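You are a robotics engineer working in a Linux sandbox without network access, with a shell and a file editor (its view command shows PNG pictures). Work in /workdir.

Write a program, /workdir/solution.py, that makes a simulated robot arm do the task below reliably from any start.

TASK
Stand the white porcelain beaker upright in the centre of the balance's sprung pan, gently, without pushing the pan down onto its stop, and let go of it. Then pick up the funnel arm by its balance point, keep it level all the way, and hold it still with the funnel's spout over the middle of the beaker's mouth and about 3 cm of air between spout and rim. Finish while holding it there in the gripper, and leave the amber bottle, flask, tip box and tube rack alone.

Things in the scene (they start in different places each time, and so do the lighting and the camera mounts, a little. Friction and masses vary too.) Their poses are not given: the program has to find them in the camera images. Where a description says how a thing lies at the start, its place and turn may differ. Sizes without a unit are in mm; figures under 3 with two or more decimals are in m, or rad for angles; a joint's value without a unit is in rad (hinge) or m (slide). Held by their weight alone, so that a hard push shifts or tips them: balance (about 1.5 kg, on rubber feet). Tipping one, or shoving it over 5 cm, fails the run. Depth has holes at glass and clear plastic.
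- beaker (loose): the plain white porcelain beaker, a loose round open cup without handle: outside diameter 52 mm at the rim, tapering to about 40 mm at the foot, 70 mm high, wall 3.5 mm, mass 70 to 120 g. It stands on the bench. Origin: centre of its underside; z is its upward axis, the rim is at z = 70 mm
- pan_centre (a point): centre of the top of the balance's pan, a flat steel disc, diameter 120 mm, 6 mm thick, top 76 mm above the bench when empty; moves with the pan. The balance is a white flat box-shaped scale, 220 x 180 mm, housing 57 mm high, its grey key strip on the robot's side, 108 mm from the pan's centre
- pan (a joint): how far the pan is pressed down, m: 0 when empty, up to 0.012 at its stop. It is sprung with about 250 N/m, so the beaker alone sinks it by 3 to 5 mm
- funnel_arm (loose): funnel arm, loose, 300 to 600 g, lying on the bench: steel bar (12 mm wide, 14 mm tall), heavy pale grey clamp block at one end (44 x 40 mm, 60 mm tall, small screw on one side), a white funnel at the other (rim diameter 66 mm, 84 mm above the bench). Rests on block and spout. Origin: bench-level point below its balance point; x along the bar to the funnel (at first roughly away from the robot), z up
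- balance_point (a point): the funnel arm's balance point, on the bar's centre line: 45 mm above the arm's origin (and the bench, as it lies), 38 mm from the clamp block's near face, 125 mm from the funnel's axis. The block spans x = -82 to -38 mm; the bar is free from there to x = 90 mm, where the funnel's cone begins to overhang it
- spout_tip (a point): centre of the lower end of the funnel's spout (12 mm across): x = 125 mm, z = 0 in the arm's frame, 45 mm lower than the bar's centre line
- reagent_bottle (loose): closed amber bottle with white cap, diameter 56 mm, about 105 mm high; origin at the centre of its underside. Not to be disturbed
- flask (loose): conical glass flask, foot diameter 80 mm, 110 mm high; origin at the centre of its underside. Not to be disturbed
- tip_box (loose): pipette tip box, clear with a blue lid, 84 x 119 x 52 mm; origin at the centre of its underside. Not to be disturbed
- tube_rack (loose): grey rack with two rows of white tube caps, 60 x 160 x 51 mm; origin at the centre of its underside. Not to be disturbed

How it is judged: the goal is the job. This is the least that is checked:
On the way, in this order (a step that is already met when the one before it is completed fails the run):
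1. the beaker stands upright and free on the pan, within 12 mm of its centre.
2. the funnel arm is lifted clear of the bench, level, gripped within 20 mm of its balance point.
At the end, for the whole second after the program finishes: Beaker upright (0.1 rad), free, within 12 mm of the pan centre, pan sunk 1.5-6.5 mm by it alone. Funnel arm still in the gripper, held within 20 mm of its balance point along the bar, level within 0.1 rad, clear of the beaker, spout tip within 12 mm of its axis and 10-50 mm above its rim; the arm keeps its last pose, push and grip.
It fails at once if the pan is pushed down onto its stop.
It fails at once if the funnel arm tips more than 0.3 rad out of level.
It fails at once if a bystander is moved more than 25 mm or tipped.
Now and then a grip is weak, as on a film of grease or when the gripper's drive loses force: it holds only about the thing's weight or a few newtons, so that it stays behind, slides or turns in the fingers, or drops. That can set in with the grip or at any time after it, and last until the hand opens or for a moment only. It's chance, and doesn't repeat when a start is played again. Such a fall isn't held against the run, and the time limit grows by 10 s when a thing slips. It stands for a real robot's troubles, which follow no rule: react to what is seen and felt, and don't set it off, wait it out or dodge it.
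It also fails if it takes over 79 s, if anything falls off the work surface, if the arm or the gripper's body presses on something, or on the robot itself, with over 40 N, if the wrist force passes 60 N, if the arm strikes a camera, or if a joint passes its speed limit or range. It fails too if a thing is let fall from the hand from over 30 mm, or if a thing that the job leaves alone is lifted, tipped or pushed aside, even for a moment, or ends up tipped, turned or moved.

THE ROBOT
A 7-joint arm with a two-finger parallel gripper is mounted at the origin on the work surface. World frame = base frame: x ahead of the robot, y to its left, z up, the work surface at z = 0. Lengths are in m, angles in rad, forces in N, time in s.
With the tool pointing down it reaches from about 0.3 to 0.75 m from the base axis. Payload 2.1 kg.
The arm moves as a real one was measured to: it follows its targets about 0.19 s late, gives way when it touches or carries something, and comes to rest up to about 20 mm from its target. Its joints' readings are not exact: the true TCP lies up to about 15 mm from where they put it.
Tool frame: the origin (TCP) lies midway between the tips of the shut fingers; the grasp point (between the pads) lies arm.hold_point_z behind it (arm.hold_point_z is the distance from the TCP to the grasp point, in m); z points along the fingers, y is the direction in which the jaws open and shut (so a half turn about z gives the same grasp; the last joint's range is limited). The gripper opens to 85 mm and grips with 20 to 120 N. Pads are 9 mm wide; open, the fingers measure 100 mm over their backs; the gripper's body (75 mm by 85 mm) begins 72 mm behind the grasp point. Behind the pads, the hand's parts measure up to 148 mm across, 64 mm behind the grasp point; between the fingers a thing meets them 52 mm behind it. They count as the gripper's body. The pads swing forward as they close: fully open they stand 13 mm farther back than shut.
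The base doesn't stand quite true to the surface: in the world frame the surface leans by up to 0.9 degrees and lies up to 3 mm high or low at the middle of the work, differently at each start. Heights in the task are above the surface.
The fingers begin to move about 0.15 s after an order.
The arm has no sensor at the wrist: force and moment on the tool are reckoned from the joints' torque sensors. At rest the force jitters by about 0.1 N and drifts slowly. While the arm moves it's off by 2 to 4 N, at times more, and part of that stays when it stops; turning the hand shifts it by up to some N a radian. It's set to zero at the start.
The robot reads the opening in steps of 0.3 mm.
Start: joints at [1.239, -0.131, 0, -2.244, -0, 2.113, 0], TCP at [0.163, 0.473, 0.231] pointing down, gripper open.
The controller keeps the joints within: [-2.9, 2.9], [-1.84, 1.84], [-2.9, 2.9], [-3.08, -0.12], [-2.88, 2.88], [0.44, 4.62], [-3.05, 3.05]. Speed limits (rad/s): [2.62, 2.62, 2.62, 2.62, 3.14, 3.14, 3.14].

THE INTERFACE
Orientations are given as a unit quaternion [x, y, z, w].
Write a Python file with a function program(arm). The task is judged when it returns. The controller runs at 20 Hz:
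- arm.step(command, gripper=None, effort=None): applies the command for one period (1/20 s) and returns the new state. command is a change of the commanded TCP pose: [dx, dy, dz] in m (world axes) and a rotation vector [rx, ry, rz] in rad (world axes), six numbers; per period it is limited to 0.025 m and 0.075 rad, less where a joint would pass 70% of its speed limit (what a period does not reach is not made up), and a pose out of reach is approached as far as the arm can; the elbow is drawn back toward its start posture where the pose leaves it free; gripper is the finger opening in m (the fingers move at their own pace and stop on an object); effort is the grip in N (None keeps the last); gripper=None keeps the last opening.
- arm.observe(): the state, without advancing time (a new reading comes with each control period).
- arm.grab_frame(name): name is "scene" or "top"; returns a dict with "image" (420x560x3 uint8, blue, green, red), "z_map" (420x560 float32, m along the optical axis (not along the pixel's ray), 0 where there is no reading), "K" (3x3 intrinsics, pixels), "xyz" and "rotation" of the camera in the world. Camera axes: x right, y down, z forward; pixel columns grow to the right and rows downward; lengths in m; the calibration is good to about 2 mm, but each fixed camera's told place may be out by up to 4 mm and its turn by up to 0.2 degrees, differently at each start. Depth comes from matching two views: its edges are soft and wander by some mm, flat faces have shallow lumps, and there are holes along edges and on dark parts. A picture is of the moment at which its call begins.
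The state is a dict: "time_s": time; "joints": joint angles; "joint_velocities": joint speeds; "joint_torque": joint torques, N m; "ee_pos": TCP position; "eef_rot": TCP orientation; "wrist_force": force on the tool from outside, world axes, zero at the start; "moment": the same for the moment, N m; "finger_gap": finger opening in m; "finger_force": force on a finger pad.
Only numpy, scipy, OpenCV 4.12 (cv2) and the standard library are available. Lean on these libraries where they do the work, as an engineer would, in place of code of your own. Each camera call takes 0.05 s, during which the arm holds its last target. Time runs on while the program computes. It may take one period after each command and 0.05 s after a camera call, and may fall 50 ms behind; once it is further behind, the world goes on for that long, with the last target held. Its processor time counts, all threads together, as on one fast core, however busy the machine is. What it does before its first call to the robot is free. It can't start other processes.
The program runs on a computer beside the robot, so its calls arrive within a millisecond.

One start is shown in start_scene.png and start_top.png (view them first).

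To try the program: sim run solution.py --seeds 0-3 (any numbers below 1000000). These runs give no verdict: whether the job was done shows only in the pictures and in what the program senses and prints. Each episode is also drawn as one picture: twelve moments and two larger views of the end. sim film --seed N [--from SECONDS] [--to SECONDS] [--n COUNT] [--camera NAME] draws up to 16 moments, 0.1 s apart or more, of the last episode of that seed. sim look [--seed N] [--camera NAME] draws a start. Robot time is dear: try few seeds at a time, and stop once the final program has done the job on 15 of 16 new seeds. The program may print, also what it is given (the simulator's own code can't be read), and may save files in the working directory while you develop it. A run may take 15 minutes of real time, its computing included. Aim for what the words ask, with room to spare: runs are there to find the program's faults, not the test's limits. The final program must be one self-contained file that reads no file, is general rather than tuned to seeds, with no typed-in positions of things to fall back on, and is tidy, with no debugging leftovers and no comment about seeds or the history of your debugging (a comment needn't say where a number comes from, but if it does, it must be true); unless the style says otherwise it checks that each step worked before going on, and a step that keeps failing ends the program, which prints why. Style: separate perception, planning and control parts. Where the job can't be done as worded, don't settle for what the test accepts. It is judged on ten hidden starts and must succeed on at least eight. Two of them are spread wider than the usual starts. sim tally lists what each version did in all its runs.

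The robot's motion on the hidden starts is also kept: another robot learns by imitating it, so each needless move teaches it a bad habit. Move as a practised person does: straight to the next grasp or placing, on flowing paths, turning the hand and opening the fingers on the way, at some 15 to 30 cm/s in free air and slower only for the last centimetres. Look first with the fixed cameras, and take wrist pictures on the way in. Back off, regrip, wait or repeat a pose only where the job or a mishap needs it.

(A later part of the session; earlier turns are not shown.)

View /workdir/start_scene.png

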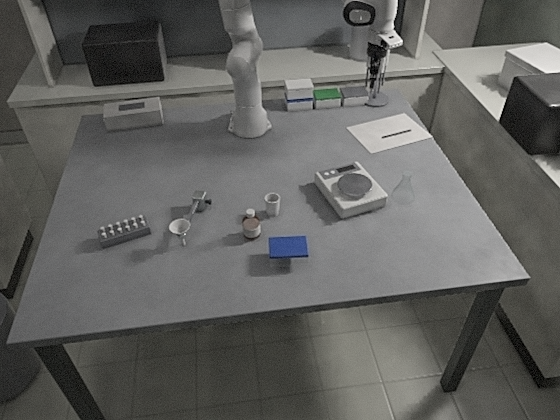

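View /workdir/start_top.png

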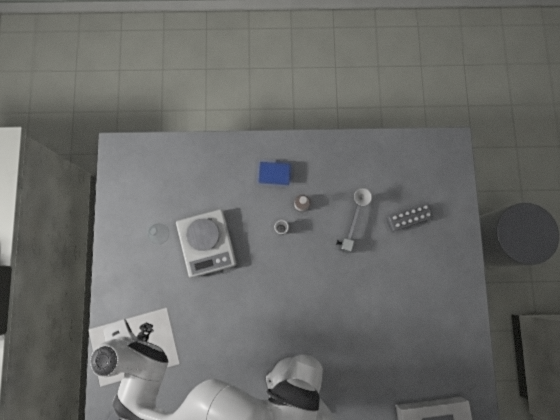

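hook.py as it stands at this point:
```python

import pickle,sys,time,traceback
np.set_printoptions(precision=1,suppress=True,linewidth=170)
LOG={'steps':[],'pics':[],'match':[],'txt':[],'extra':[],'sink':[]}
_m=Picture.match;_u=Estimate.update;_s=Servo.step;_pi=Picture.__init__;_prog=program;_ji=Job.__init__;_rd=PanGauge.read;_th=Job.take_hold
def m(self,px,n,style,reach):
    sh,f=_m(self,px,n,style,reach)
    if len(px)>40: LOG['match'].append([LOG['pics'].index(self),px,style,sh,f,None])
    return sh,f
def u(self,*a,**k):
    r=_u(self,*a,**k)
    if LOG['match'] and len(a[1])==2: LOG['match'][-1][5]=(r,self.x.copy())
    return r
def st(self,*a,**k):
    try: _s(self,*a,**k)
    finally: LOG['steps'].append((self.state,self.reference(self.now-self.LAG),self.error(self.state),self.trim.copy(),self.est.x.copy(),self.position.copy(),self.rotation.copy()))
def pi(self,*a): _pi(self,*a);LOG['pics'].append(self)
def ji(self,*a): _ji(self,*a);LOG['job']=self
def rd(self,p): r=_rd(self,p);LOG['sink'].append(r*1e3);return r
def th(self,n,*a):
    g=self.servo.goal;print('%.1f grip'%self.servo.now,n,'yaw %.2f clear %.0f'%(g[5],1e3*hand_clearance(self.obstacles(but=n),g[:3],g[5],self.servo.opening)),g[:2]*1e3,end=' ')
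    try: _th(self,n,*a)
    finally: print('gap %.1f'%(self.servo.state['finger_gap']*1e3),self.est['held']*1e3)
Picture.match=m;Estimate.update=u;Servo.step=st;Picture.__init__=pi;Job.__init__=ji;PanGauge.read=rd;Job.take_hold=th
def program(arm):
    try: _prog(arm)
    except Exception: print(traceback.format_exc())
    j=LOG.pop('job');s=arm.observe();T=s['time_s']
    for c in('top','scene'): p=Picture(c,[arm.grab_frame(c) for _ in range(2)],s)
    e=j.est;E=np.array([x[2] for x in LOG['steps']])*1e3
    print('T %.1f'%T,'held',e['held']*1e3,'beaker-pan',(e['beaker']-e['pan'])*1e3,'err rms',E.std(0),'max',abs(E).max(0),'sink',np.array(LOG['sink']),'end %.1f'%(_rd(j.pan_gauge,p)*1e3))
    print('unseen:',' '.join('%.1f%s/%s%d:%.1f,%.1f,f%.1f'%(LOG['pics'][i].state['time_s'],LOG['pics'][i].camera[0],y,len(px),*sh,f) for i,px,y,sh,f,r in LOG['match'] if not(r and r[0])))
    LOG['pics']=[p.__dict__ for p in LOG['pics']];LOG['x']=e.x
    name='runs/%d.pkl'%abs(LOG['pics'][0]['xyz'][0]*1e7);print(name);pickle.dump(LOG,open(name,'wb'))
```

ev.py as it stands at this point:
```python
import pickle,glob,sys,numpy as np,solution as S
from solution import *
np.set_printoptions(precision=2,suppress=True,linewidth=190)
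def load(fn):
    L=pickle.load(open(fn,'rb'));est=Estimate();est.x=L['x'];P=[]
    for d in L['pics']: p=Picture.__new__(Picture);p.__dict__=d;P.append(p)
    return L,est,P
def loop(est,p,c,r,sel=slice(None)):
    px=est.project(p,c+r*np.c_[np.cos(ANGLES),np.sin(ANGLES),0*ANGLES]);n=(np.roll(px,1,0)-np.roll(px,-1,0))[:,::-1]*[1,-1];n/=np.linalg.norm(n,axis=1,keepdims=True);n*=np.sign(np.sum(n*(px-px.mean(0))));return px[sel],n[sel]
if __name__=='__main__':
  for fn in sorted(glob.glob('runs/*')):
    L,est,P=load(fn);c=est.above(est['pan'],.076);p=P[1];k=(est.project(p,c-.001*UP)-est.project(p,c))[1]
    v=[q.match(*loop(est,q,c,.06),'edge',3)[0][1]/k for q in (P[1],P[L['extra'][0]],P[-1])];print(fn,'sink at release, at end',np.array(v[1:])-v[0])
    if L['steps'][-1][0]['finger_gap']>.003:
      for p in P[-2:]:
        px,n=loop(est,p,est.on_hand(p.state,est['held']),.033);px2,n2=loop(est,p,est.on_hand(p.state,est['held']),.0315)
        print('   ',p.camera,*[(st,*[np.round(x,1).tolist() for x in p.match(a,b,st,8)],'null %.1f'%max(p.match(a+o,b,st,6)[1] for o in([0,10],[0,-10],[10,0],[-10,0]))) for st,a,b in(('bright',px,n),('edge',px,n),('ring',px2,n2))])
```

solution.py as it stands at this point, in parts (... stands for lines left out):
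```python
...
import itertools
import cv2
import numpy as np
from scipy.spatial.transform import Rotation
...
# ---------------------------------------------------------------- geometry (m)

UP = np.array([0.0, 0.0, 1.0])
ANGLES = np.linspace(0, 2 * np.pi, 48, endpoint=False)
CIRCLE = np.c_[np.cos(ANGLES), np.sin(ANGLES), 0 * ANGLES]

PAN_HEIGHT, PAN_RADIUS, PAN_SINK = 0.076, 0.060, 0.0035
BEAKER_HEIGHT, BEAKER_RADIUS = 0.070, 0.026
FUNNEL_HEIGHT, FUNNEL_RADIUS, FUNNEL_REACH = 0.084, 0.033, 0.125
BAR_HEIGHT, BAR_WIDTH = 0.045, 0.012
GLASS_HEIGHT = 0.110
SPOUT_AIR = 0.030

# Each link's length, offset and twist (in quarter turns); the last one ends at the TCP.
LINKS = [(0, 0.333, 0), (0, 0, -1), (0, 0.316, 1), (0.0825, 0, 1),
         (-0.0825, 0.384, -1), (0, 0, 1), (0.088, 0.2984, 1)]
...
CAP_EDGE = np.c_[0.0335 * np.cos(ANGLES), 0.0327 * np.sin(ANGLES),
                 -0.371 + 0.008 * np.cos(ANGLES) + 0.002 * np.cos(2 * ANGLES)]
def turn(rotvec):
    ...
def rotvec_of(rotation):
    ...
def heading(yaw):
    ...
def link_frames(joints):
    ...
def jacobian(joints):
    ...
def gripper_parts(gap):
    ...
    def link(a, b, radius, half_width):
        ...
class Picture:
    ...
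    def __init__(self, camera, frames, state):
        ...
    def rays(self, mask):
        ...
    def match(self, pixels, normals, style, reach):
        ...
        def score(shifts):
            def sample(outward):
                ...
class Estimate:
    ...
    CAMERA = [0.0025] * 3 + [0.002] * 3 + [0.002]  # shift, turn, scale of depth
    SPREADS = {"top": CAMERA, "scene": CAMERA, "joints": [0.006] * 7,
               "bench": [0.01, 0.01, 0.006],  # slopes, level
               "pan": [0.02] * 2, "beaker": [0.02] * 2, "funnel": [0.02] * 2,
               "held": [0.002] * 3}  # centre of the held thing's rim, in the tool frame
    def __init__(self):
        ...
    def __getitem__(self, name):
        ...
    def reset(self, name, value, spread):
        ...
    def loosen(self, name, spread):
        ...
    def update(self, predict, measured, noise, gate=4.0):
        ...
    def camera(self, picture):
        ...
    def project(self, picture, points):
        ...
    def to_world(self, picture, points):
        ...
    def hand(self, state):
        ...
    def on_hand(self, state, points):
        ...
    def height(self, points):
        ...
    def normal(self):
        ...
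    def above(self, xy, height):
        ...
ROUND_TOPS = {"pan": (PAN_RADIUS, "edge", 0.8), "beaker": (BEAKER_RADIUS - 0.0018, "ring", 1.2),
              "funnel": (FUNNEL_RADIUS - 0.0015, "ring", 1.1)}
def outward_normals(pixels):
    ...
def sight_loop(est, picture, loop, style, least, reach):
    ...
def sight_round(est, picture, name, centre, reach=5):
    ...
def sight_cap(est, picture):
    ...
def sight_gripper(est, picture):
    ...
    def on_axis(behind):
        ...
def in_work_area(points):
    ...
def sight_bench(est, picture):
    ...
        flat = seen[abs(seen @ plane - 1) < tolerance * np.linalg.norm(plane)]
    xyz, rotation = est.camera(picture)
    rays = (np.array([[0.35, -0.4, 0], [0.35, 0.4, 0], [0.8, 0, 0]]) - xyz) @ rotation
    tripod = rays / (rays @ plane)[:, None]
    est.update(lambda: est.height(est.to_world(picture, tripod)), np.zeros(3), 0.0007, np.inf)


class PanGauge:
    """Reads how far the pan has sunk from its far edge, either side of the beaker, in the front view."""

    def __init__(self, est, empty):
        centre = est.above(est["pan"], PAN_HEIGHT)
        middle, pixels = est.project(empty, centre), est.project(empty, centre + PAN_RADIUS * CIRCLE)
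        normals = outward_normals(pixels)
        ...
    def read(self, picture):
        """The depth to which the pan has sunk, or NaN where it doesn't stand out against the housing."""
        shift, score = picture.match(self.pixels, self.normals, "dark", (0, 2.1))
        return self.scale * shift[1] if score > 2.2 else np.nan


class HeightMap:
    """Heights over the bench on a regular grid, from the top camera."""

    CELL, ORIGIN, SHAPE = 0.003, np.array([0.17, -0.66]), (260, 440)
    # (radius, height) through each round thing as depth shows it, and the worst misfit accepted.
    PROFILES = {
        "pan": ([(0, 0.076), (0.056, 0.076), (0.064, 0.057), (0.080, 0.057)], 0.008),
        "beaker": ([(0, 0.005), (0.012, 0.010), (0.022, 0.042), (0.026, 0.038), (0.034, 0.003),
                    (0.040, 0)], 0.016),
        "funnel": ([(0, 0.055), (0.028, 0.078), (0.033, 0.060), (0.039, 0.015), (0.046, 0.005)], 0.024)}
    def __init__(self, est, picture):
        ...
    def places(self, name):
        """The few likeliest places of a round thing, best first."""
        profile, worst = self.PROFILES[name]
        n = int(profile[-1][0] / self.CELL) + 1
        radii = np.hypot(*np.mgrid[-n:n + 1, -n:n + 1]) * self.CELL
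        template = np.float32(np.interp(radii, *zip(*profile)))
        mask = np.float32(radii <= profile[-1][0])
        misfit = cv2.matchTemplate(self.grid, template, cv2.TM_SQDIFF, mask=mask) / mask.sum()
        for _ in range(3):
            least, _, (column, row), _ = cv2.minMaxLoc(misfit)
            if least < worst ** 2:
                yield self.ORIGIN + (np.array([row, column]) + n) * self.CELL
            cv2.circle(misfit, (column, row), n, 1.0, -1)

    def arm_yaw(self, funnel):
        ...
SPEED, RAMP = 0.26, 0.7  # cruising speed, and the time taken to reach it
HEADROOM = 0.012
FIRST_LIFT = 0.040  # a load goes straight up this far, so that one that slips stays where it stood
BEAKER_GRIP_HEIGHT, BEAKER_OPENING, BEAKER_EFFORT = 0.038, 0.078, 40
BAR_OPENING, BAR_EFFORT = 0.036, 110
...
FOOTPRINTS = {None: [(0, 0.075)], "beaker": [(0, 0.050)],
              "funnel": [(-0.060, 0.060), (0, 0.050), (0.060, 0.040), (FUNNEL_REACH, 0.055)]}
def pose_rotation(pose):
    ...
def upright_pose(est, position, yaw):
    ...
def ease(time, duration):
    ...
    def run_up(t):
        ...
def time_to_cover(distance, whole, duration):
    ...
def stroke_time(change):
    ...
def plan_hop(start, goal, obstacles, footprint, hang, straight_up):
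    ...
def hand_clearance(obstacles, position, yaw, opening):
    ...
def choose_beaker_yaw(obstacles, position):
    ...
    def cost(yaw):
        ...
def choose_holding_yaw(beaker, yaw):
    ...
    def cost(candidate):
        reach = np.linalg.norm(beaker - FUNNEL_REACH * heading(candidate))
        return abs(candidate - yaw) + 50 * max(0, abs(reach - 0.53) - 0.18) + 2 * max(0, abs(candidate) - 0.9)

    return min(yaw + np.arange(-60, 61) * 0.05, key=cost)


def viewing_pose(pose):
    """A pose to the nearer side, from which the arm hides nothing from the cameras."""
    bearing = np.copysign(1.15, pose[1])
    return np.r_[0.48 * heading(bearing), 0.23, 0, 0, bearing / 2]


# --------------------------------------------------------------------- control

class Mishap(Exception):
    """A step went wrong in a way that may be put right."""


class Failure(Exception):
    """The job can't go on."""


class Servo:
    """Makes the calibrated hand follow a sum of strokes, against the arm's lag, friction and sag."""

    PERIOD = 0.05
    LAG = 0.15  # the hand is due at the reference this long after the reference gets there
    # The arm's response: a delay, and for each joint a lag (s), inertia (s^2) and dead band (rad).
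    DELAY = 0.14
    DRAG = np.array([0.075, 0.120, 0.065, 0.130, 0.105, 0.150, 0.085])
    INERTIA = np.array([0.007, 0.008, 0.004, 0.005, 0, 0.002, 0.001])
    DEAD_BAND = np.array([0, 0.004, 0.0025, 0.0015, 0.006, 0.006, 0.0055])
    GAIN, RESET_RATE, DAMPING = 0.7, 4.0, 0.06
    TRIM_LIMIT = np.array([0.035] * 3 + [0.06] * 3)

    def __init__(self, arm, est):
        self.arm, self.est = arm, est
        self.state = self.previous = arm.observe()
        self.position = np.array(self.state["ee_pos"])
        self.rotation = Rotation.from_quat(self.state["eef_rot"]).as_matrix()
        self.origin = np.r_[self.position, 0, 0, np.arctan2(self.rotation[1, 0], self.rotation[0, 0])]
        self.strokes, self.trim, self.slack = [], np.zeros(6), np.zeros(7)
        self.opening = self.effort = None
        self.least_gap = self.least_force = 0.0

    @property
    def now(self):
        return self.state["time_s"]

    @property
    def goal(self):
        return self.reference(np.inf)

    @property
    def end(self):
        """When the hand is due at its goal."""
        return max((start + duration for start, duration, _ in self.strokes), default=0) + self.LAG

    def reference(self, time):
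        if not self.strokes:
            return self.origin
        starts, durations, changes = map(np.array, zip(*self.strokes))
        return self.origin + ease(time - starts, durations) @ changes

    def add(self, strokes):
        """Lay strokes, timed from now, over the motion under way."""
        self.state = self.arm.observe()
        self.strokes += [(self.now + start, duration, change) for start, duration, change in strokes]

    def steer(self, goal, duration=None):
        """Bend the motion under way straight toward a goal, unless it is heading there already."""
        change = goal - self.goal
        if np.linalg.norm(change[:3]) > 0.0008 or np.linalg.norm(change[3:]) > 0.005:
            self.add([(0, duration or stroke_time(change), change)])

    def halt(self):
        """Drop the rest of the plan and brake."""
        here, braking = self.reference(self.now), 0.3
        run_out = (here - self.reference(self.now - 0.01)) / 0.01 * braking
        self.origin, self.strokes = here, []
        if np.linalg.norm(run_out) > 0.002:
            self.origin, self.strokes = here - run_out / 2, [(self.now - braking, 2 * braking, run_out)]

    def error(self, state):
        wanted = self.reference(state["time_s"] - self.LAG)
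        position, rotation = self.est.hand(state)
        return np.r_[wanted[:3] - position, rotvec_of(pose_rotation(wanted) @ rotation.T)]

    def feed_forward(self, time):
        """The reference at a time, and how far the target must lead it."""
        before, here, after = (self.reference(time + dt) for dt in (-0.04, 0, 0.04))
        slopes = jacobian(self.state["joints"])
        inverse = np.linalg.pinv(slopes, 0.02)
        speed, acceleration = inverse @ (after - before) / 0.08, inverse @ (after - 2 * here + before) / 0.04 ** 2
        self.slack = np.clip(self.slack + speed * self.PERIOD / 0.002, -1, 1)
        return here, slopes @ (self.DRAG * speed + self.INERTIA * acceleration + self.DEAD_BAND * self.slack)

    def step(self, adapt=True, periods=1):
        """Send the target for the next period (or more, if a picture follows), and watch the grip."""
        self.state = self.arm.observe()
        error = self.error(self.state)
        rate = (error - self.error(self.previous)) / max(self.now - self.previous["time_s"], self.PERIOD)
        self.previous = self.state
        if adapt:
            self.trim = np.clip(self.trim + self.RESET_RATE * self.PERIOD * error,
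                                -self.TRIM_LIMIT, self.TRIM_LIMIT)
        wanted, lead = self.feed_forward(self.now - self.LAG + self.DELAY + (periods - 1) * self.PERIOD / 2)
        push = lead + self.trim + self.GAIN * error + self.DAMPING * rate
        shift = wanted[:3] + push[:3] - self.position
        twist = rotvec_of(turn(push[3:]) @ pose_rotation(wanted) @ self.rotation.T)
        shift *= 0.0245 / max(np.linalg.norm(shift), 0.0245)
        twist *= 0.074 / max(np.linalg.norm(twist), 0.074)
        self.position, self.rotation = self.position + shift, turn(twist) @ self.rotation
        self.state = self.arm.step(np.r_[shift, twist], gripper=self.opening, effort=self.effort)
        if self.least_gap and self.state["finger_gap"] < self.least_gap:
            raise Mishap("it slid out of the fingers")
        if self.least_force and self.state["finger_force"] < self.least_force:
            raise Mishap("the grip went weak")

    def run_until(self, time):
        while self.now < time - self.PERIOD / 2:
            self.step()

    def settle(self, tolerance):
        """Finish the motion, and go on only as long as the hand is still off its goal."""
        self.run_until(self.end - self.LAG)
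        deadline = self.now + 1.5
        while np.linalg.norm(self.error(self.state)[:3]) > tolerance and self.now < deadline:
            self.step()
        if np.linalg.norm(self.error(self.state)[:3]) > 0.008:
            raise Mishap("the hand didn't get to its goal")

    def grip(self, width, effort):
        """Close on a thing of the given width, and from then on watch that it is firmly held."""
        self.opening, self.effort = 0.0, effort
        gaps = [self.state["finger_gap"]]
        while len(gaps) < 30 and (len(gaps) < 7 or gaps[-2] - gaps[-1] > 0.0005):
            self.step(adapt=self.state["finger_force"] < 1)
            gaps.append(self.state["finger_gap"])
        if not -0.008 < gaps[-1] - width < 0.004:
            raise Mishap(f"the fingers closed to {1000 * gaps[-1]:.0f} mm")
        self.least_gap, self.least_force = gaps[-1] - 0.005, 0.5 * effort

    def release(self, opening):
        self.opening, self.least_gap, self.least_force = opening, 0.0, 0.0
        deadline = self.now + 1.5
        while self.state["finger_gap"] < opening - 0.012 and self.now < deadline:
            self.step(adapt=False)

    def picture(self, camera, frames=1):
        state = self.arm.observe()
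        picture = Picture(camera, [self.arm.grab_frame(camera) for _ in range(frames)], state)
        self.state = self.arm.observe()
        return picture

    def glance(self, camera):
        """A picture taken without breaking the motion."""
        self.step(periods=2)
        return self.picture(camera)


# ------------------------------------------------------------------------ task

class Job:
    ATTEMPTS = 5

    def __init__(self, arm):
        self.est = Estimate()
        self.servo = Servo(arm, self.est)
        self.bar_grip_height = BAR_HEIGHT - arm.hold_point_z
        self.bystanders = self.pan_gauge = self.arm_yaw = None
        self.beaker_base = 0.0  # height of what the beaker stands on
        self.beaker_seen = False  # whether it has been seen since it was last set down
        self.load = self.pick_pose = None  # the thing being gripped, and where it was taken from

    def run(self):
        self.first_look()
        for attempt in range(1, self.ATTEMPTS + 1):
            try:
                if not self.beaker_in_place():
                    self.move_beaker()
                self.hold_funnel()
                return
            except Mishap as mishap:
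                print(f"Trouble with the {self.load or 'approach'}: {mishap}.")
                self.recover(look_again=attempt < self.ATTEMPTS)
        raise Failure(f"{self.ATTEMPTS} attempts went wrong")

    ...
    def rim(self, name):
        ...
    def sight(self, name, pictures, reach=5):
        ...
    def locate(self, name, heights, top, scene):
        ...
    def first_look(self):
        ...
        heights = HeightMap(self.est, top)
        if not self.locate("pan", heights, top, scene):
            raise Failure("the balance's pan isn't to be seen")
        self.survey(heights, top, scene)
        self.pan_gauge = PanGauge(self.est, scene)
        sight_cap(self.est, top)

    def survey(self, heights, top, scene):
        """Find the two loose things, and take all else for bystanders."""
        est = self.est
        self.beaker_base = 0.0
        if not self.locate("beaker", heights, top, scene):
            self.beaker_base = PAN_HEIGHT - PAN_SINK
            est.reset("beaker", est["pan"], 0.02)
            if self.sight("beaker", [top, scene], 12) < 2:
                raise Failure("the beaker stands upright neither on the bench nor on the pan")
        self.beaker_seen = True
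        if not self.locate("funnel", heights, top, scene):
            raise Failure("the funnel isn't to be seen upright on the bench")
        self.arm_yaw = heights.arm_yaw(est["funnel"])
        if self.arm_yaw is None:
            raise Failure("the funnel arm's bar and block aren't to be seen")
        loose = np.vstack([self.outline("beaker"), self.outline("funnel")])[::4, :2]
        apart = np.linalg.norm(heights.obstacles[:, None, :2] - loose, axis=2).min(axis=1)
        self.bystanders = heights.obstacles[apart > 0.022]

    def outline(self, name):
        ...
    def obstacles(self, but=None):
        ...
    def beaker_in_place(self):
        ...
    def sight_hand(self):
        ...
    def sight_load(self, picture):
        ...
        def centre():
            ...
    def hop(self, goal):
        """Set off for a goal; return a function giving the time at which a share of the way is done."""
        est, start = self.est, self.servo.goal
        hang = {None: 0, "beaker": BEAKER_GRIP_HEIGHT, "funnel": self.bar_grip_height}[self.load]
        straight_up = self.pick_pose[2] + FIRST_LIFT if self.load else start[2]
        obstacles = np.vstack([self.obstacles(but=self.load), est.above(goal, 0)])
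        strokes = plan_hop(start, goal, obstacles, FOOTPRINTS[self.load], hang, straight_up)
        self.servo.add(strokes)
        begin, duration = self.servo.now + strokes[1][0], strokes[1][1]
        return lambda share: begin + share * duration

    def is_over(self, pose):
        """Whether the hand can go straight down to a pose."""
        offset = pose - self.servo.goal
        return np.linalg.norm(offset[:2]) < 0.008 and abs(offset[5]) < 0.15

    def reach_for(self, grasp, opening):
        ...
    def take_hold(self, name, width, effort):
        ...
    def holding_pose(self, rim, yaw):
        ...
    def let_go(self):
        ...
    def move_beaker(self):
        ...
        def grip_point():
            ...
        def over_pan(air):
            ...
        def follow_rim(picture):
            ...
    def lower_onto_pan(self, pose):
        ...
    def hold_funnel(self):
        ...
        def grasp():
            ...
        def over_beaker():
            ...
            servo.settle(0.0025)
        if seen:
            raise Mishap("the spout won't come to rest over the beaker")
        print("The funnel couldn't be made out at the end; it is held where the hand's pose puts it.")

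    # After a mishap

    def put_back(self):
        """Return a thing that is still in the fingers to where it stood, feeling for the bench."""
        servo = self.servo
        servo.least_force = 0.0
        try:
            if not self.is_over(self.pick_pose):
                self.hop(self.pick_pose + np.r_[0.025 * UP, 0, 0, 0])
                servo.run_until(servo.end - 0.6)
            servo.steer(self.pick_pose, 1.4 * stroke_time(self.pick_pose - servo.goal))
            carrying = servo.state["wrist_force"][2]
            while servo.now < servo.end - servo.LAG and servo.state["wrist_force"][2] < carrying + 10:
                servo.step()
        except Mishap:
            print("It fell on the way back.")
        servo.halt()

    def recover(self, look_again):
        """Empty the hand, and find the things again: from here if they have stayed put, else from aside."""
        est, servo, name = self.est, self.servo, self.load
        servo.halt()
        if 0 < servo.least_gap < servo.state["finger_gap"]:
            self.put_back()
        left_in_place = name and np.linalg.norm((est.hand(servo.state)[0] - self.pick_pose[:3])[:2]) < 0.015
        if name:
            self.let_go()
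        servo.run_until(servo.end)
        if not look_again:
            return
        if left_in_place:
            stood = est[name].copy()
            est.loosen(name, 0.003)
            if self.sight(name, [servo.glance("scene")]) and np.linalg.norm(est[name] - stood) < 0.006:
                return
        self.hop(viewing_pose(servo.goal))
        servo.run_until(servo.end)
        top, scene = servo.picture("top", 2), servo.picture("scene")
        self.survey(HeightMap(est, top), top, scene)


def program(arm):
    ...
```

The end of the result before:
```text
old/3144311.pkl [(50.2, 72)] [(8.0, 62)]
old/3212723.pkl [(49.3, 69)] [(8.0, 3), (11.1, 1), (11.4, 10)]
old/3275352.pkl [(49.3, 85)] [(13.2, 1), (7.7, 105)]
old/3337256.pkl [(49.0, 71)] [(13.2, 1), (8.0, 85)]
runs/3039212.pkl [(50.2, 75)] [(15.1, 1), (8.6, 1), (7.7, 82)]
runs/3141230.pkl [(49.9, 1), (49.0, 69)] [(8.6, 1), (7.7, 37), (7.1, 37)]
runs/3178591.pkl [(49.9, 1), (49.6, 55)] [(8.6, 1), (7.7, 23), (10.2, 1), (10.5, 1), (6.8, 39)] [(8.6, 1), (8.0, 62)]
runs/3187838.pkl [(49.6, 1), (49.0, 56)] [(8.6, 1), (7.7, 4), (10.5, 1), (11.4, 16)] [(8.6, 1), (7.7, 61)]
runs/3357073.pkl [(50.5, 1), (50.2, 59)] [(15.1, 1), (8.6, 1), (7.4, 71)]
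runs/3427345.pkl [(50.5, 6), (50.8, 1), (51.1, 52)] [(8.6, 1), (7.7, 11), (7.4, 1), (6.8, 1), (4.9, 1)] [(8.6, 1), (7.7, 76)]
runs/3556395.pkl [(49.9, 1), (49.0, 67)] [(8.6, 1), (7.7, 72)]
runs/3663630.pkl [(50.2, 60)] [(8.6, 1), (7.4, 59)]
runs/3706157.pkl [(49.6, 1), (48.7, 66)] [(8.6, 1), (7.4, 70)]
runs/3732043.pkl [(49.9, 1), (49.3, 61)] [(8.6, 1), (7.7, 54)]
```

```bash
cd /workdir; cat > inj.py <<'E'

_s2=Servo.step;INJ={'n':0}
def st2(self,*a,**k):
    j=LOG['job']
    if j.load and self.least_gap and j.load not in INJ and self.reference(self.now-.15)[2]>j.pick_pose[2]+LIFT[j.load]:
        INJ[j.load]=1;print('INJECT drop',j.load,'%.1f'%self.now)
        g=self.state['finger_gap'];self.opening=g+.008;lf=self.least_force;self.least_force=0
        for _ in range(5): _s2(self)
        self.opening=0.0;self.least_force=0
    _s2(self,*a,**k)
Servo.step=st2
E
(cat solution.py hook.py inj.py; echo "LIFT={'beaker':.085,'funnel':9}") > dev.py; sim run dev.py --seeds 16-17;(cat solution.py hook.py inj.py; echo "LIFT={'beaker':.012,'funnel':.11}") > dev.py; sim run dev.py --seeds 18-19
```

```text
seed 16: ran (10.4 s, 0.15 s of it while the program computed)
  peaks (forces smoothed over 0.04 s; joint_speed as a share of its limit): {'wrist_N': 7.95, 'joint_speed': 0.35}
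  printed:
    3.1 grip beaker yaw 0.00 clear 37 [515.6  16.3] gap 50.2 [ -3.2   0.  -31.4]
    INJECT drop beaker 5.0
    Trouble with the beaker: it slid out of the fingers.
    Stopped: the beaker stands upright neither on the bench nor on the pan.
    T 8.9 held [ -3.2   0.  -31.4] beaker-pan [0. 0.] err rms [2.7 2.1 2.2 5.2 4.9 4.2] max [ 8.7  6.8  7.6 14.8 13.3 12.5] sink [] end nan
    unseen: 5.3s/ring48:-2.8,-2.5,f0.6 5.3s/ring48:2.1,-8.3,f1.3 8.8t/ring48:-2.4,2.6,f0.6 8.8s/ring48:3.7,5.4,f0.9 8.8t/ring48:3.4,-8.2,f0.5 8.8s/ring48:1.5,-2.1,f1.1
    runs/3311054.pkl
seed 17: ran (10.71 s, 0.21 s of it while the program computed)
  peaks (forces smoothed over 0.04 s; joint_speed as a share of its limit): {'wrist_N': 9.18, 'joint_speed': 0.32}
  printed:
    3.4 grip beaker yaw 0.00 clear 97 [ 455.6 -109.3] gap 49.6 [ -3.4  -0.  -32.1]
    INJECT drop beaker 5.3
    Trouble with the beaker: it slid out of the fingers.
    Stopped: the beaker stands upright neither on the bench nor on the pan.
    T 9.2 held [ -3.4   0.  -32.1] beaker-pan [-1.7 17. ] err rms [2.3 2.4 1.8 5.3 6.5 4.5] max [ 8.6  7.   4.4 14.8 16.9 13.2] sink [] end 0.0
    unseen: 9.0t/ring48:4.3,2.9,f0.5 9.1s/ring48:3.1,4.5,f0.7 9.0t/ring48:7.6,-9.7,f0.5
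    runs/3496420.pkl
seed 16 drawn, picture: /workdir/pics/film_32_16.png
seed 17 drawn, picture: /workdir/pics/film_32_17.png
2 run
seed 18: stopped at 33.70 s: the program stopped with an error, or used up its computing time (33.7 s, 0.35 s of it while the program computed)
  peaks (forces smoothed over 0.04 s; joint_speed as a share of its limit): {'wrist_N': 7.7, 'joint_speed': 0.28}
  printed:
    Traceback (most recent call last):
      File "/workdir/dev.py", line 955, in program
        name='runs/%d.pkl'%abs(LOG['pics'][0]['xyz'][0]*1e7);print(name);pickle.dump(LOG,open(name,'wb'))
                                                                         ~~~~~~~~~~~^^^^^^^^^^^^^^^^^^^^^
    OSError: [Errno 27] File too large
    3.1 grip beaker yaw 0.00 clear 74 [526.9  38.9] gap 49.3 [ -2.6   0.  -31.5]
    INJECT drop beaker 4.5
    Trouble with the beaker: it slid out of the fingers.
    10.9 grip beaker yaw 0.00 clear 66 [531.6  51.8] gap 49.0 [ -2.6   0.  -31. ]
    18.6 grip funnel yaw -0.01 clear 41 [ 452.2 -302.3] gap 8.0 [122.3   0.  -57.3]
    INJECT drop funnel 20.6
    Trouble with the funnel: it slid out of the fingers.
    26.6 grip funnel yaw -0.22 clear 93 [ 452.8 -164.4] gap 7.7 [124.2   0.  -58.1]
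    Trouble with the funnel: the grip went weak.
    28.9 grip funnel yaw -0.22 clear 94 [ 452.5 -167.4] gap 7.7 [124.4   0.  -56.9]
    T 33.5 held [124.7   0.9 -58.3] beaker-pan [1.5 0.4] err rms [1.9 2.3 1.8 4.8 5.4 3.8] max [ 7.9  7.4  8.8 18.  15.8 15.2] sink [-0.4 -0.4  0.   0.   0.4  2.2  3.6  4. ] end 3.1
    unseen: 2.1s/dark80:1.4,-2.2,f1.7
    runs/3145508.pkl
seed 19: ran (10.12 s, 0.23 s of it while the program computed)
  peaks (forces smoothed over 0.04 s; joint_speed as a share of its limit): {'wrist_N': 7.23, 'joint_speed': 0.29}
  printed:
    3.3 grip beaker yaw 0.00 clear 78 [501.7 -48.1] gap 50.2 [ -3.8   0.  -31.9]
    INJECT drop beaker 4.7
    Trouble with the beaker: it slid out of the fingers.
    Stopped: the beaker stands upright neither on the bench nor on the pan.
    T 8.6 held [ -3.8   0.  -31.9] beaker-pan [11.9 24. ] err rms [2.1 2.5 1.6 4.9 6.5 4.5] max [ 8.9  8.3  4.2 13.4 13.4 11.7] sink [] end -0.5
    unseen: 8.4t/ring48:-11.2,-10.9,f0.7
    runs/3335042.pkl
seed 18 drawn, picture: /workdir/pics/film_34_18.png
seed 19 drawn, picture: /workdir/pics/film_34_19.png
2 run
```

View /workdir/pics/film_34_18.png

```bash
cd /workdir; rm runs/3145508.pkl; cat > ev4.py <<'E'
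from ev import *
rows=[]
for n in sys.argv[1:]:
    L,est,P=load(f'runs/{n}.pkl');t,s=P[-2:];H=HeightMap(est,t)
    h=cv2.applyColorMap(np.clip(H.grid[::-1,::-1][30:230,70:370]*2550,0,255).astype('u1'),cv2.COLORMAP_TURBO)
    g=lambda a:cv2.cvtColor(a.astype('u1'),cv2.COLOR_GRAY2BGR)
    rows.append(np.hstack([cv2.resize(a,(630,420),interpolation=cv2.INTER_CUBIC) for a in(g(t.grey[150:290,160:370]),g(s.grey[140:280,190:400]),h)]))
cv2.imwrite('v.png',np.vstack(rows))
E
python3 ev4.py 3311054 3496420 3335042
```

View /workdir/v.png

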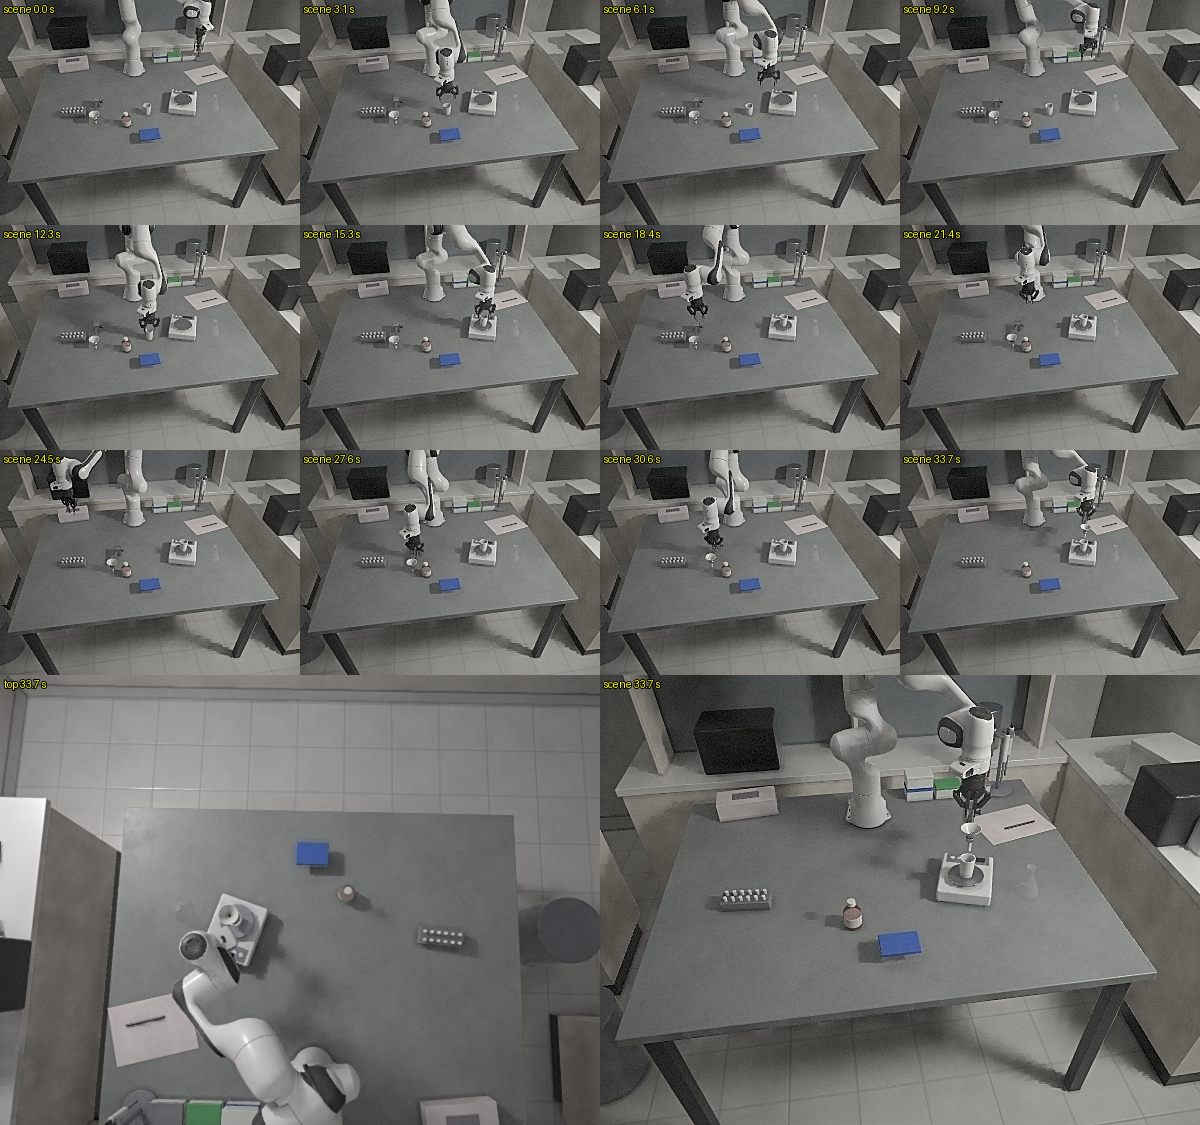

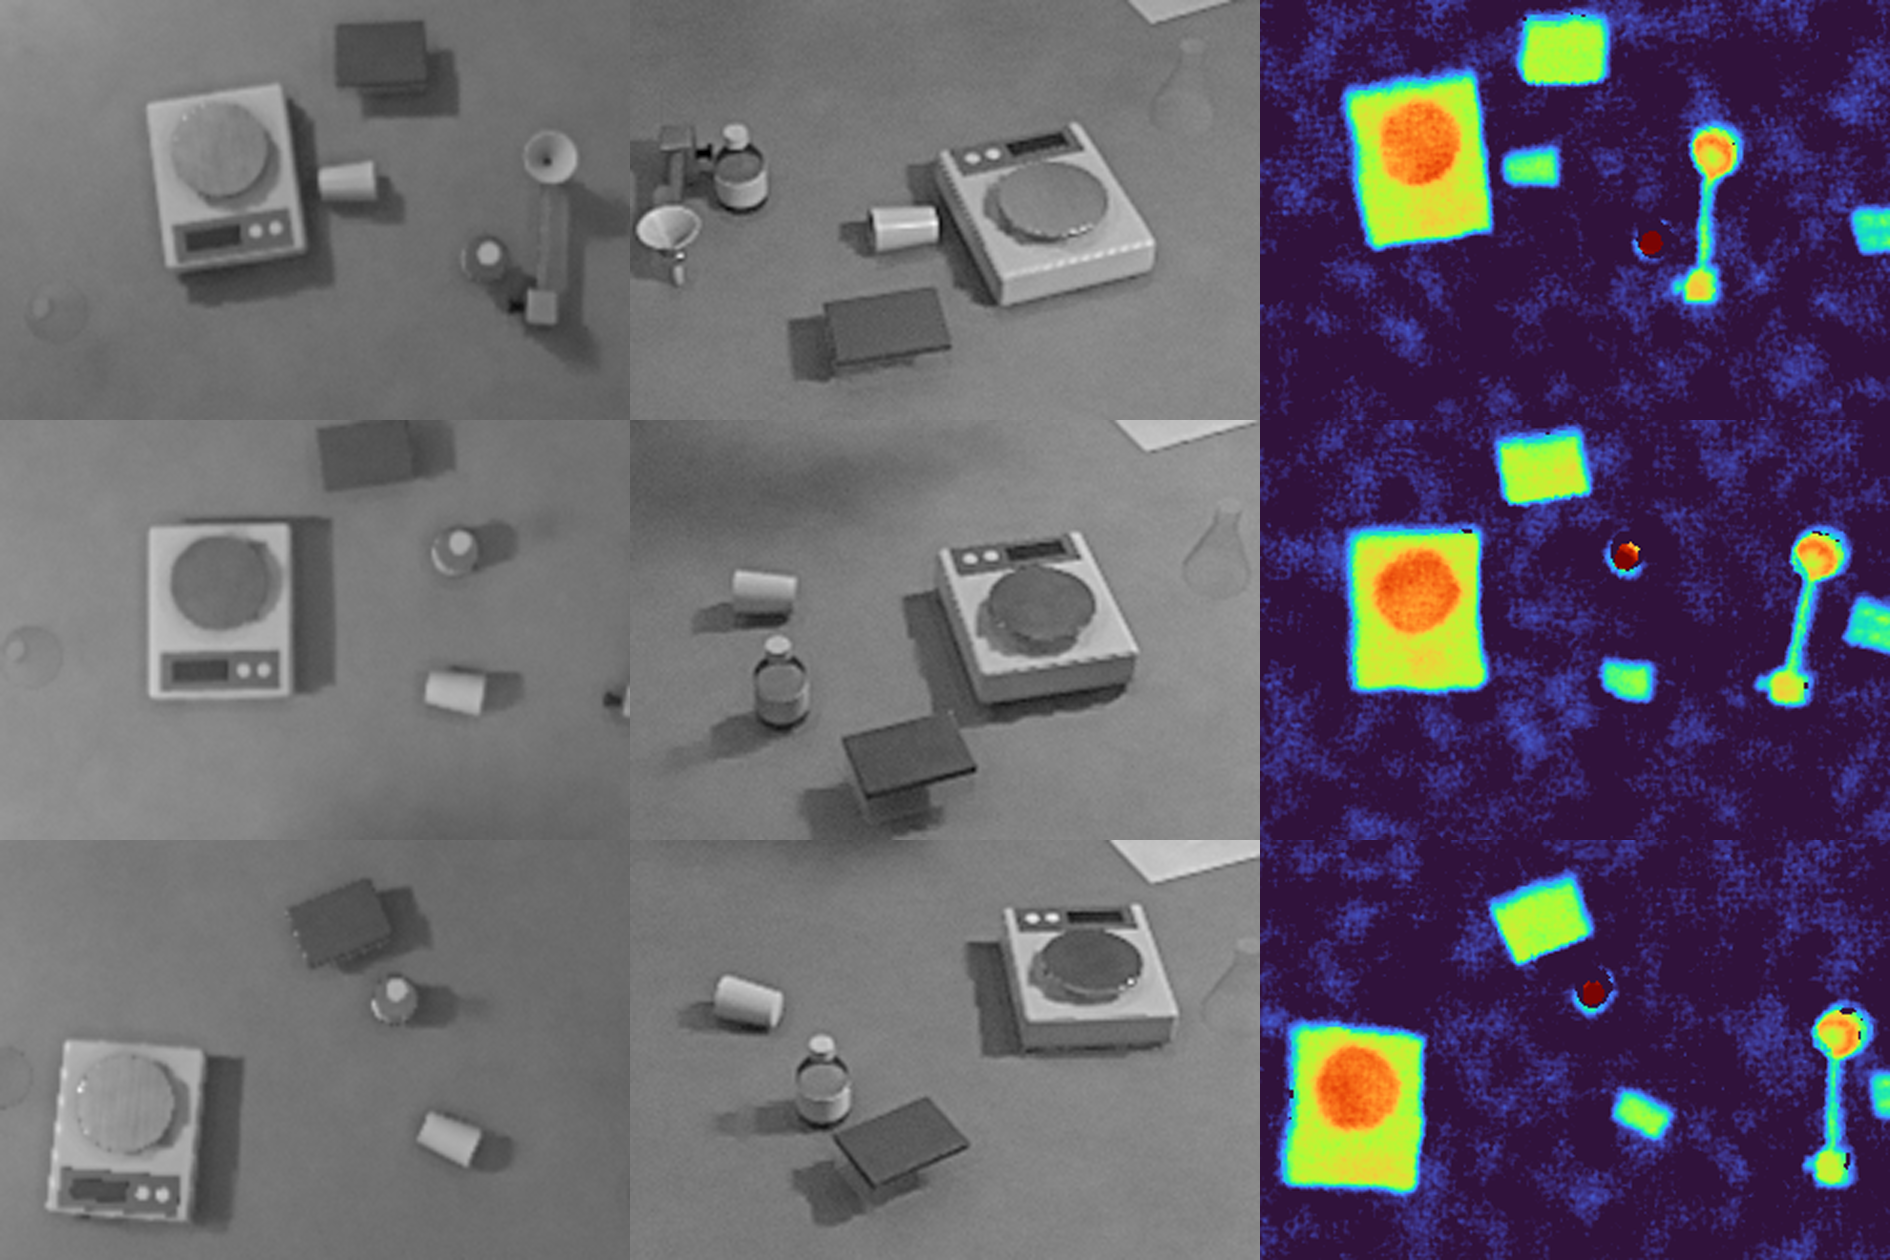

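```bash
cd /workdir; export OMP_NUM_THREADS=1; python3 - <<'E'
s=open('solution.py').read()
def rep(a,b):
    global s
    assert a in s,a
    s=s.replace(a,b)
rep("BEAKER_HEIGHT, BEAKER_RADIUS = 0.070, 0.026\n","BEAKER_HEIGHT, BEAKER_RADIUS, BEAKER_FOOT_RADIUS = 0.070, 0.026, 0.020\nBEAKER_TAPER = np.arctan((BEAKER_RADIUS - BEAKER_FOOT_RADIUS) / BEAKER_HEIGHT)\n")
rep('''        "funnel": ([(0, 0.055)''','''        "fallen beaker": ([(0, 0.044), (0.015, 0.040), (0.030, 0.017), (0.044, 0)], 0.020),
        "funnel": ([(0, 0.055)''')
rep('''class PanGauge:''','''def fallen_beaker_points(est, xy, yaw, points):
    """Points in the beaker's own frame, as it lies centred on xy with its mouth toward a heading."""
    centre = est.above(xy, (BEAKER_RADIUS + BEAKER_FOOT_RADIUS) / 2)
    rotation = turn(UP * yaw) @ turn([0, np.pi / 2 - BEAKER_TAPER, 0])
    return centre + (points - BEAKER_HEIGHT / 2 * UP) @ rotation.T


def find_fallen_beaker(est, heights, top, scene):
    """The place and heading at which the outline of a beaker on its side fits both pictures, or None."""
    ends = np.vstack([BEAKER_FOOT_RADIUS * CIRCLE, BEAKER_RADIUS * CIRCLE + BEAKER_HEIGHT * UP])

    def fit(picture, xy, yaw, reach):
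        seen = est.project(picture, fallen_beaker_points(est, xy, yaw, ends))
        hull = cv2.convexHull(np.float32(seen))[:, 0]
        hull = np.vstack([hull, hull[0]])
        run = np.r_[0, np.cumsum(np.linalg.norm(np.diff(hull, axis=0), axis=1))]
        pixels = np.column_stack([np.interp(ANGLES * run[-1] / (2 * np.pi), run, c) for c in hull.T])
        return picture.match(pixels, -outward_normals(pixels), "dark", reach)

    best, least = None, 2.6
    for place in heights.places("fallen beaker"):
        middle = est.above(place, BEAKER_RADIUS)
        pixels_per_metre = (est.project(top, middle + 0.01 * np.eye(3)[:2]) - est.project(top, middle)) / 0.01
        for yaw in np.linspace(-np.pi, np.pi, 60, endpoint=False):
            shift, score = fit(top, place, yaw, 3.5)
            xy = place + np.linalg.solve(pixels_per_metre.T, shift)
            score += fit(scene, xy, yaw, 0.7)[1]
            if score > least:
                best, least = (xy, yaw), score
    return best


class PanGauge:''')
rep('''def viewing_pose(pose):''','''def leaning_pose(point, mouth, lean, behind):
    """The pose that grips a point `behind` the TCP, jaws across a heading and leaning over toward it."""
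    yaw = (mouth + np.pi / 2) % np.pi - np.pi / 2
    pose = np.r_[point, lean * heading(mouth + np.pi / 2), yaw]
    pose[:3] += behind * pose_rotation(pose)[:, 2]
    return pose


def choose_standing_place(obstacles, near, mouth):
    """A free spot to stand the beaker on, with room for the hand, which then leans away from `mouth`."""
    def cost(xy):
        wrist = xy - 0.23 * heading(mouth)
        hand = xy - np.outer([0, 0.06, 0.12, 0.18], heading(mouth))
        room = np.linalg.norm(obstacles[::5, None, :2] - hand, axis=2).min()
        strain = max(0, abs(np.linalg.norm(xy) - 0.53) - 0.13) + max(0, abs(np.linalg.norm(wrist) - 0.53) - 0.17)
        return np.linalg.norm(xy - near) + 20 * max(0, 0.085 - room) + 20 * strain

    return min(map(np.array, itertools.product(np.arange(0.36, 0.7, 0.03), np.arange(-0.36, 0.37, 0.03))), key=cost)


def viewing_pose(pose):''')
rep("        self.bar_grip_height = BAR_HEIGHT - arm.hold_point_z\n","        self.hold_point = arm.hold_point_z\n        self.bar_grip_height = BAR_HEIGHT - self.hold_point\n")
rep('''        self.beaker_seen = False  # whether''','''        self.fallen_yaw = None  # where its mouth points, if it lies on its side
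        self.beaker_seen = False  # whether''')
rep('''            try:
                if not self.beaker_in_place():''','''            try:
                if self.fallen_yaw is not None:
                    self.stand_beaker_up()
                    continue
                if not self.beaker_in_place():''')
a=s.index("    def survey(self");b=s.index('        if not self.locate("funnel"')
s=s[:a]+'''    def locate_beaker(self, heights, top, scene):
        """Look for it standing on the bench, standing on the pan, and lying on the bench."""
        est = self.est
        self.beaker_base, self.fallen_yaw = 0.0, None
        if self.locate("beaker", heights, top, scene):
            return True
        self.beaker_base = PAN_HEIGHT - PAN_SINK
        est.reset("beaker", est["pan"], 0.02)
        if self.sight("beaker", [top, scene], 12) == 2:
            return True
        fallen = find_fallen_beaker(est, heights, top, scene)
        if fallen:
            est.reset("beaker", fallen[0], 0.002)
            self.beaker_base, self.fallen_yaw = 0.0, fallen[1]
        return bool(fallen)

    def survey(self, heights, top, scene):
        """Find the two loose things, and take all else for bystanders."""
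        est = self.est
        self.beaker_seen = self.locate_beaker(heights, top, scene)
        if not self.beaker_seen:
            raise Failure("the beaker is neither on the bench nor upright on the pan")
'''+s[b:]
rep("np.linalg.norm(offset[:2]) < 0.008 and abs(offset[5]) < 0.15","np.linalg.norm(offset[:2]) < 0.008 and np.linalg.norm(offset[3:]) < 0.15")
rep("    def put_back(self):\n        \"\"\"Return a thing that is still in the fingers to where it stood, feeling for the bench.\"\"\"","    def set_down(self, pose):\n        \"\"\"Take the thing in the fingers to a pose on the bench, feeling for the bench.\"\"\"")
a=s.index("    def set_down");b=s.index("    def recover")
s=s[:a]+s[a:b].replace("self.pick_pose","pose").replace("It fell on the way back.","It fell before it could be set down.")+'''    def stand_beaker_up(self):
        """Grip the fallen beaker leaning one way, and set it on its foot leaning the other."""
        est, mouth, lean, grip_height = self.est, self.fallen_yaw, 0.6, 0.042
        point = fallen_beaker_points(est, est["beaker"], mouth, grip_height * UP)
        grasp = leaning_pose(point, mouth, lean, self.hold_point)
        others = self.obstacles(but="beaker")
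        if hand_clearance(others, point, mouth, 0.064) < 0.003:
            raise Failure("the fallen beaker lies too close to something to be gripped")
        spot = est.above(choose_standing_place(others, est["beaker"], mouth), grip_height)
        self.reach_for(lambda: grasp, 0.064)
        self.take_hold("beaker", 0.049, 2 * BEAKER_EFFORT)
        self.set_down(leaning_pose(spot, mouth, lean + BEAKER_TAPER - np.pi / 2, self.hold_point))
        self.let_go()
        est.reset("beaker", spot[:2], 0.005)
        self.look_from_aside()

    def look_from_aside(self):
        servo = self.servo
        self.hop(viewing_pose(servo.goal))
        servo.run_until(servo.end)
        top, scene = servo.picture("top", 2), servo.picture("scene")
        self.survey(HeightMap(self.est, top), top, scene)

'''+s[b:]
rep("            self.put_back()\n","            self.set_down(self.pick_pose)\n")
rep("        if left_in_place:\n","        if left_in_place and self.fallen_yaw is None:\n")
rep('''                return
        self.hop(viewing_pose(servo.goal))
        servo.run_until(servo.end)
        top, scene = servo.picture("top", 2), servo.picture("scene")
        self.survey(HeightMap(est, top), top, scene)
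''','''                return
        self.look_from_aside()
''')
rep("    ATTEMPTS = 5\n","    ATTEMPTS = 6\n")
open('solution.py','w').write(s)
h=open('hook.py').read().replace("LOG['pics']=[p.__dict__ for p in LOG['pics']]","LOG['pics']=[dict(p.__dict__,grey=p.grey.astype('u1'),depth=p.depth if i<2 or i>len(LOG['pics'])-3 else None) for i,p in enumerate(LOG['pics'])]").replace("if len(px)>40:","if len(px)>40 and not(style=='dark' and reach in(3.5,.7)):")
open('hook.py','w').write(h)
E
sed -i "s/p.__dict__=d;P/p.__dict__=d;p.grey=np.float32(p.grey);P/" ev.py
cat > ev5.py <<'E'
from ev import *
import time
_m=Picture.match
for n in '3311054 3496420 3335042 3141230 3706157'.split():
    L,est,P=load(f'runs/{n}.pkl');t,s=P[-2:] if n[:3] in('331','349','333') else P[:2];H=HeightMap(est,t);sc=[]
    def m(self,*a): r=_m(self,*a);sc.append(r[1]);return r
    Picture.match=m;t0=time.process_time();r=find_fallen_beaker(est,H,t,s);t0=time.process_time()-t0
    sc=np.array(sc).reshape(-1,60,2).sum(2);print(n,r,t0,[p for p in H.places('fallen beaker')],sc.max(1),[np.roll(x,-x.argmax())[22:39].max() for x in sc])
    if r: t0=time.process_time();print('  spot',choose_standing_place(H.obstacles[np.linalg.norm(H.obstacles[:,:2]-r[0],axis=1)>.05],*r),time.process_time()-t0)
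E
python3 ev5.py
```

```text
3311054 (array([0.62, 0.06]), np.float64(-1.5707963267948966)) 0.27830283200000006 [array([0.62, 0.06]), array([ 0.45, -0.18]), array([ 0.53, -0.43])] [4.75 1.73 1.72] [np.float32(4.0066013), np.float32(1.2304289), np.float32(1.221019)]
  spot [0.42 0.06] 0.05642750699999999
3496420 (array([ 0.49, -0.07]), np.float64(-1.6755160819145565)) 0.27889742299999987 [array([ 0.48, -0.08]), array([ 0.53, -0.53]), array([ 0.57, -0.42])] [4.22 1.44 1.91] [np.float32(3.3576908), np.float32(1.3545252), np.float32(1.9049244)]
  spot [ 0.48 -0.15] 0.05928577700000015
3335042 (array([ 0.47, -0.1 ]), np.float64(-1.9896753472735358)) 0.289571577 [array([ 0.39, -0.37]), array([ 0.49, -0.45]), array([ 0.46, -0.1 ])] [1.73 2.35 5.13] [np.float32(1.6838859), np.float32(1.1941718), np.float32(4.0566125)]
  spot [ 0.48 -0.09] 0.05963853699999988
3141230 None 0.28651447100000005 [array([ 0.55, -0.1 ]), array([ 0.35, -0.43]), array([ 0.5 , -0.55])] [1.88 1.59 1.39] [np.float32(1.3240137), np.float32(1.1384574), np.float32(1.1280903)]
3706157 None 0.26697906699999985 [array([ 0.57, -0.12]), array([ 0.49, -0.52]), array([ 0.49, -0.24])] [1.56 1.55 1.56] [np.float32(1.2445843), np.float32(1.4261227), np.float32(1.1699169)]
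```

```bash
cd /workdir; sed -i 's/best, least = None, 2.6/best, least = None, 3.0/; s/        for _ in range(3):\n            least/X/' solution.py; python3 - <<'E'
s=open('solution.py').read()
s=s.replace("        for _ in range(3):\n            least,","        for _ in range(5):\n            least,")
open('solution.py','w').write(s)
E
(cat solution.py hook.py inj.py; echo "LIFT={'beaker':.085,'funnel':9}") > dev.py; sim run dev.py --seeds 16-17
```

```text
seed 16: ran (37.16 s, 0.81 s of it while the program computed)
  peaks (forces smoothed over 0.04 s; joint_speed as a share of its limit): {'wrist_N': 8.38, 'joint_speed': 0.46}
  printed:
    3.1 grip beaker yaw 0.00 clear 37 [515.9  16.4] gap 50.2 [ -3.2   0.  -31.8]
    INJECT drop beaker 4.9
    Trouble with the beaker: it slid out of the fingers.
    12.6 grip beaker yaw -1.57 clear 36 [602.8  66.1] gap 45.3 [-31.4   0.  -51.5]
    24.1 grip beaker yaw 0.00 clear 91 [423.8  64.3] gap 48.7 [ -1.7  -0.  -31.8]
    31.4 grip funnel yaw -0.07 clear 5 [ 510.7 -185.4] gap 7.7 [125.8   0.  -57.3]
    T 35.7 held [125.6   0.3 -57.4] beaker-pan [ 0.5 -0.4] err rms [2.6 2.3 2.3 5.3 8.  4.9] max [ 9.6  9.4  9.  16.5 43.6 18.9] sink [nan nan nan nan nan nan nan nan] end 3.9
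    unseen: 5.3s/ring48:-2.3,-1.7,f0.6 5.3s/ring48:2.2,-8.3,f1.4 8.7t/ring48:-2.6,1.9,f0.6 8.8s/ring48:-3.0,4.7,f0.7 8.7t/ring48:3.5,-8.2,f0.5 8.8s/ring48:2.2,-2.3,f1.2 35.2t/ring48:0.4,-0.3,f1.1 35.5t/ring48:0.2,0.0,f1.1
    runs/3311054.pkl
seed 17: ran (35.88 s, 0.82 s of it while the program computed)
  peaks (forces smoothed over 0.04 s; joint_speed as a share of its limit): {'wrist_N': 9.19, 'joint_speed': 0.68}
  printed:
    3.4 grip beaker yaw 0.00 clear 97 [ 455.5 -109.2] gap 49.6 [ -3.5  -0.  -32.1]
    INJECT drop beaker 5.2
    Trouble with the beaker: it slid out of the fingers.
    12.3 grip beaker yaw 0.00 clear 76 [443.9  -5.5] gap 45.9 [ 31.    0.  -55.6]
    22.4 grip beaker yaw 0.00 clear 41 [456.1  34. ] gap 50.2 [ -2.2  -0.  -29.6]
    29.8 grip funnel yaw -0.17 clear 48 [ 532.3 -318.2] gap 7.4 [123.4   0.  -56.3]
    T 34.4 held [123.6   0.4 -56.7] beaker-pan [-0.2  1. ] err rms [2.8 2.6 3.6 6.3 8.  6. ] max [12.5  9.3 20.9 36.5 38.  36.4] sink [-0.4  0.   0.  -0.4  0.   0.   0.9  1.3] end 3.6
    unseen: 9.0t/ring48:4.3,2.5,f0.5 9.1s/ring48:3.1,4.3,f0.7 9.0t/ring48:-2.2,-9.1,f0.5 11.5s/dark48:-0.8,0.0,f1.6 12.3s/dark48:-1.5,-1.1,f1.2
    runs/3496420.pkl
seed 16 drawn, picture: /workdir/pics/film_36_16.png
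seed 17 drawn, picture: /workdir/pics/film_36_17.png
2 run
```

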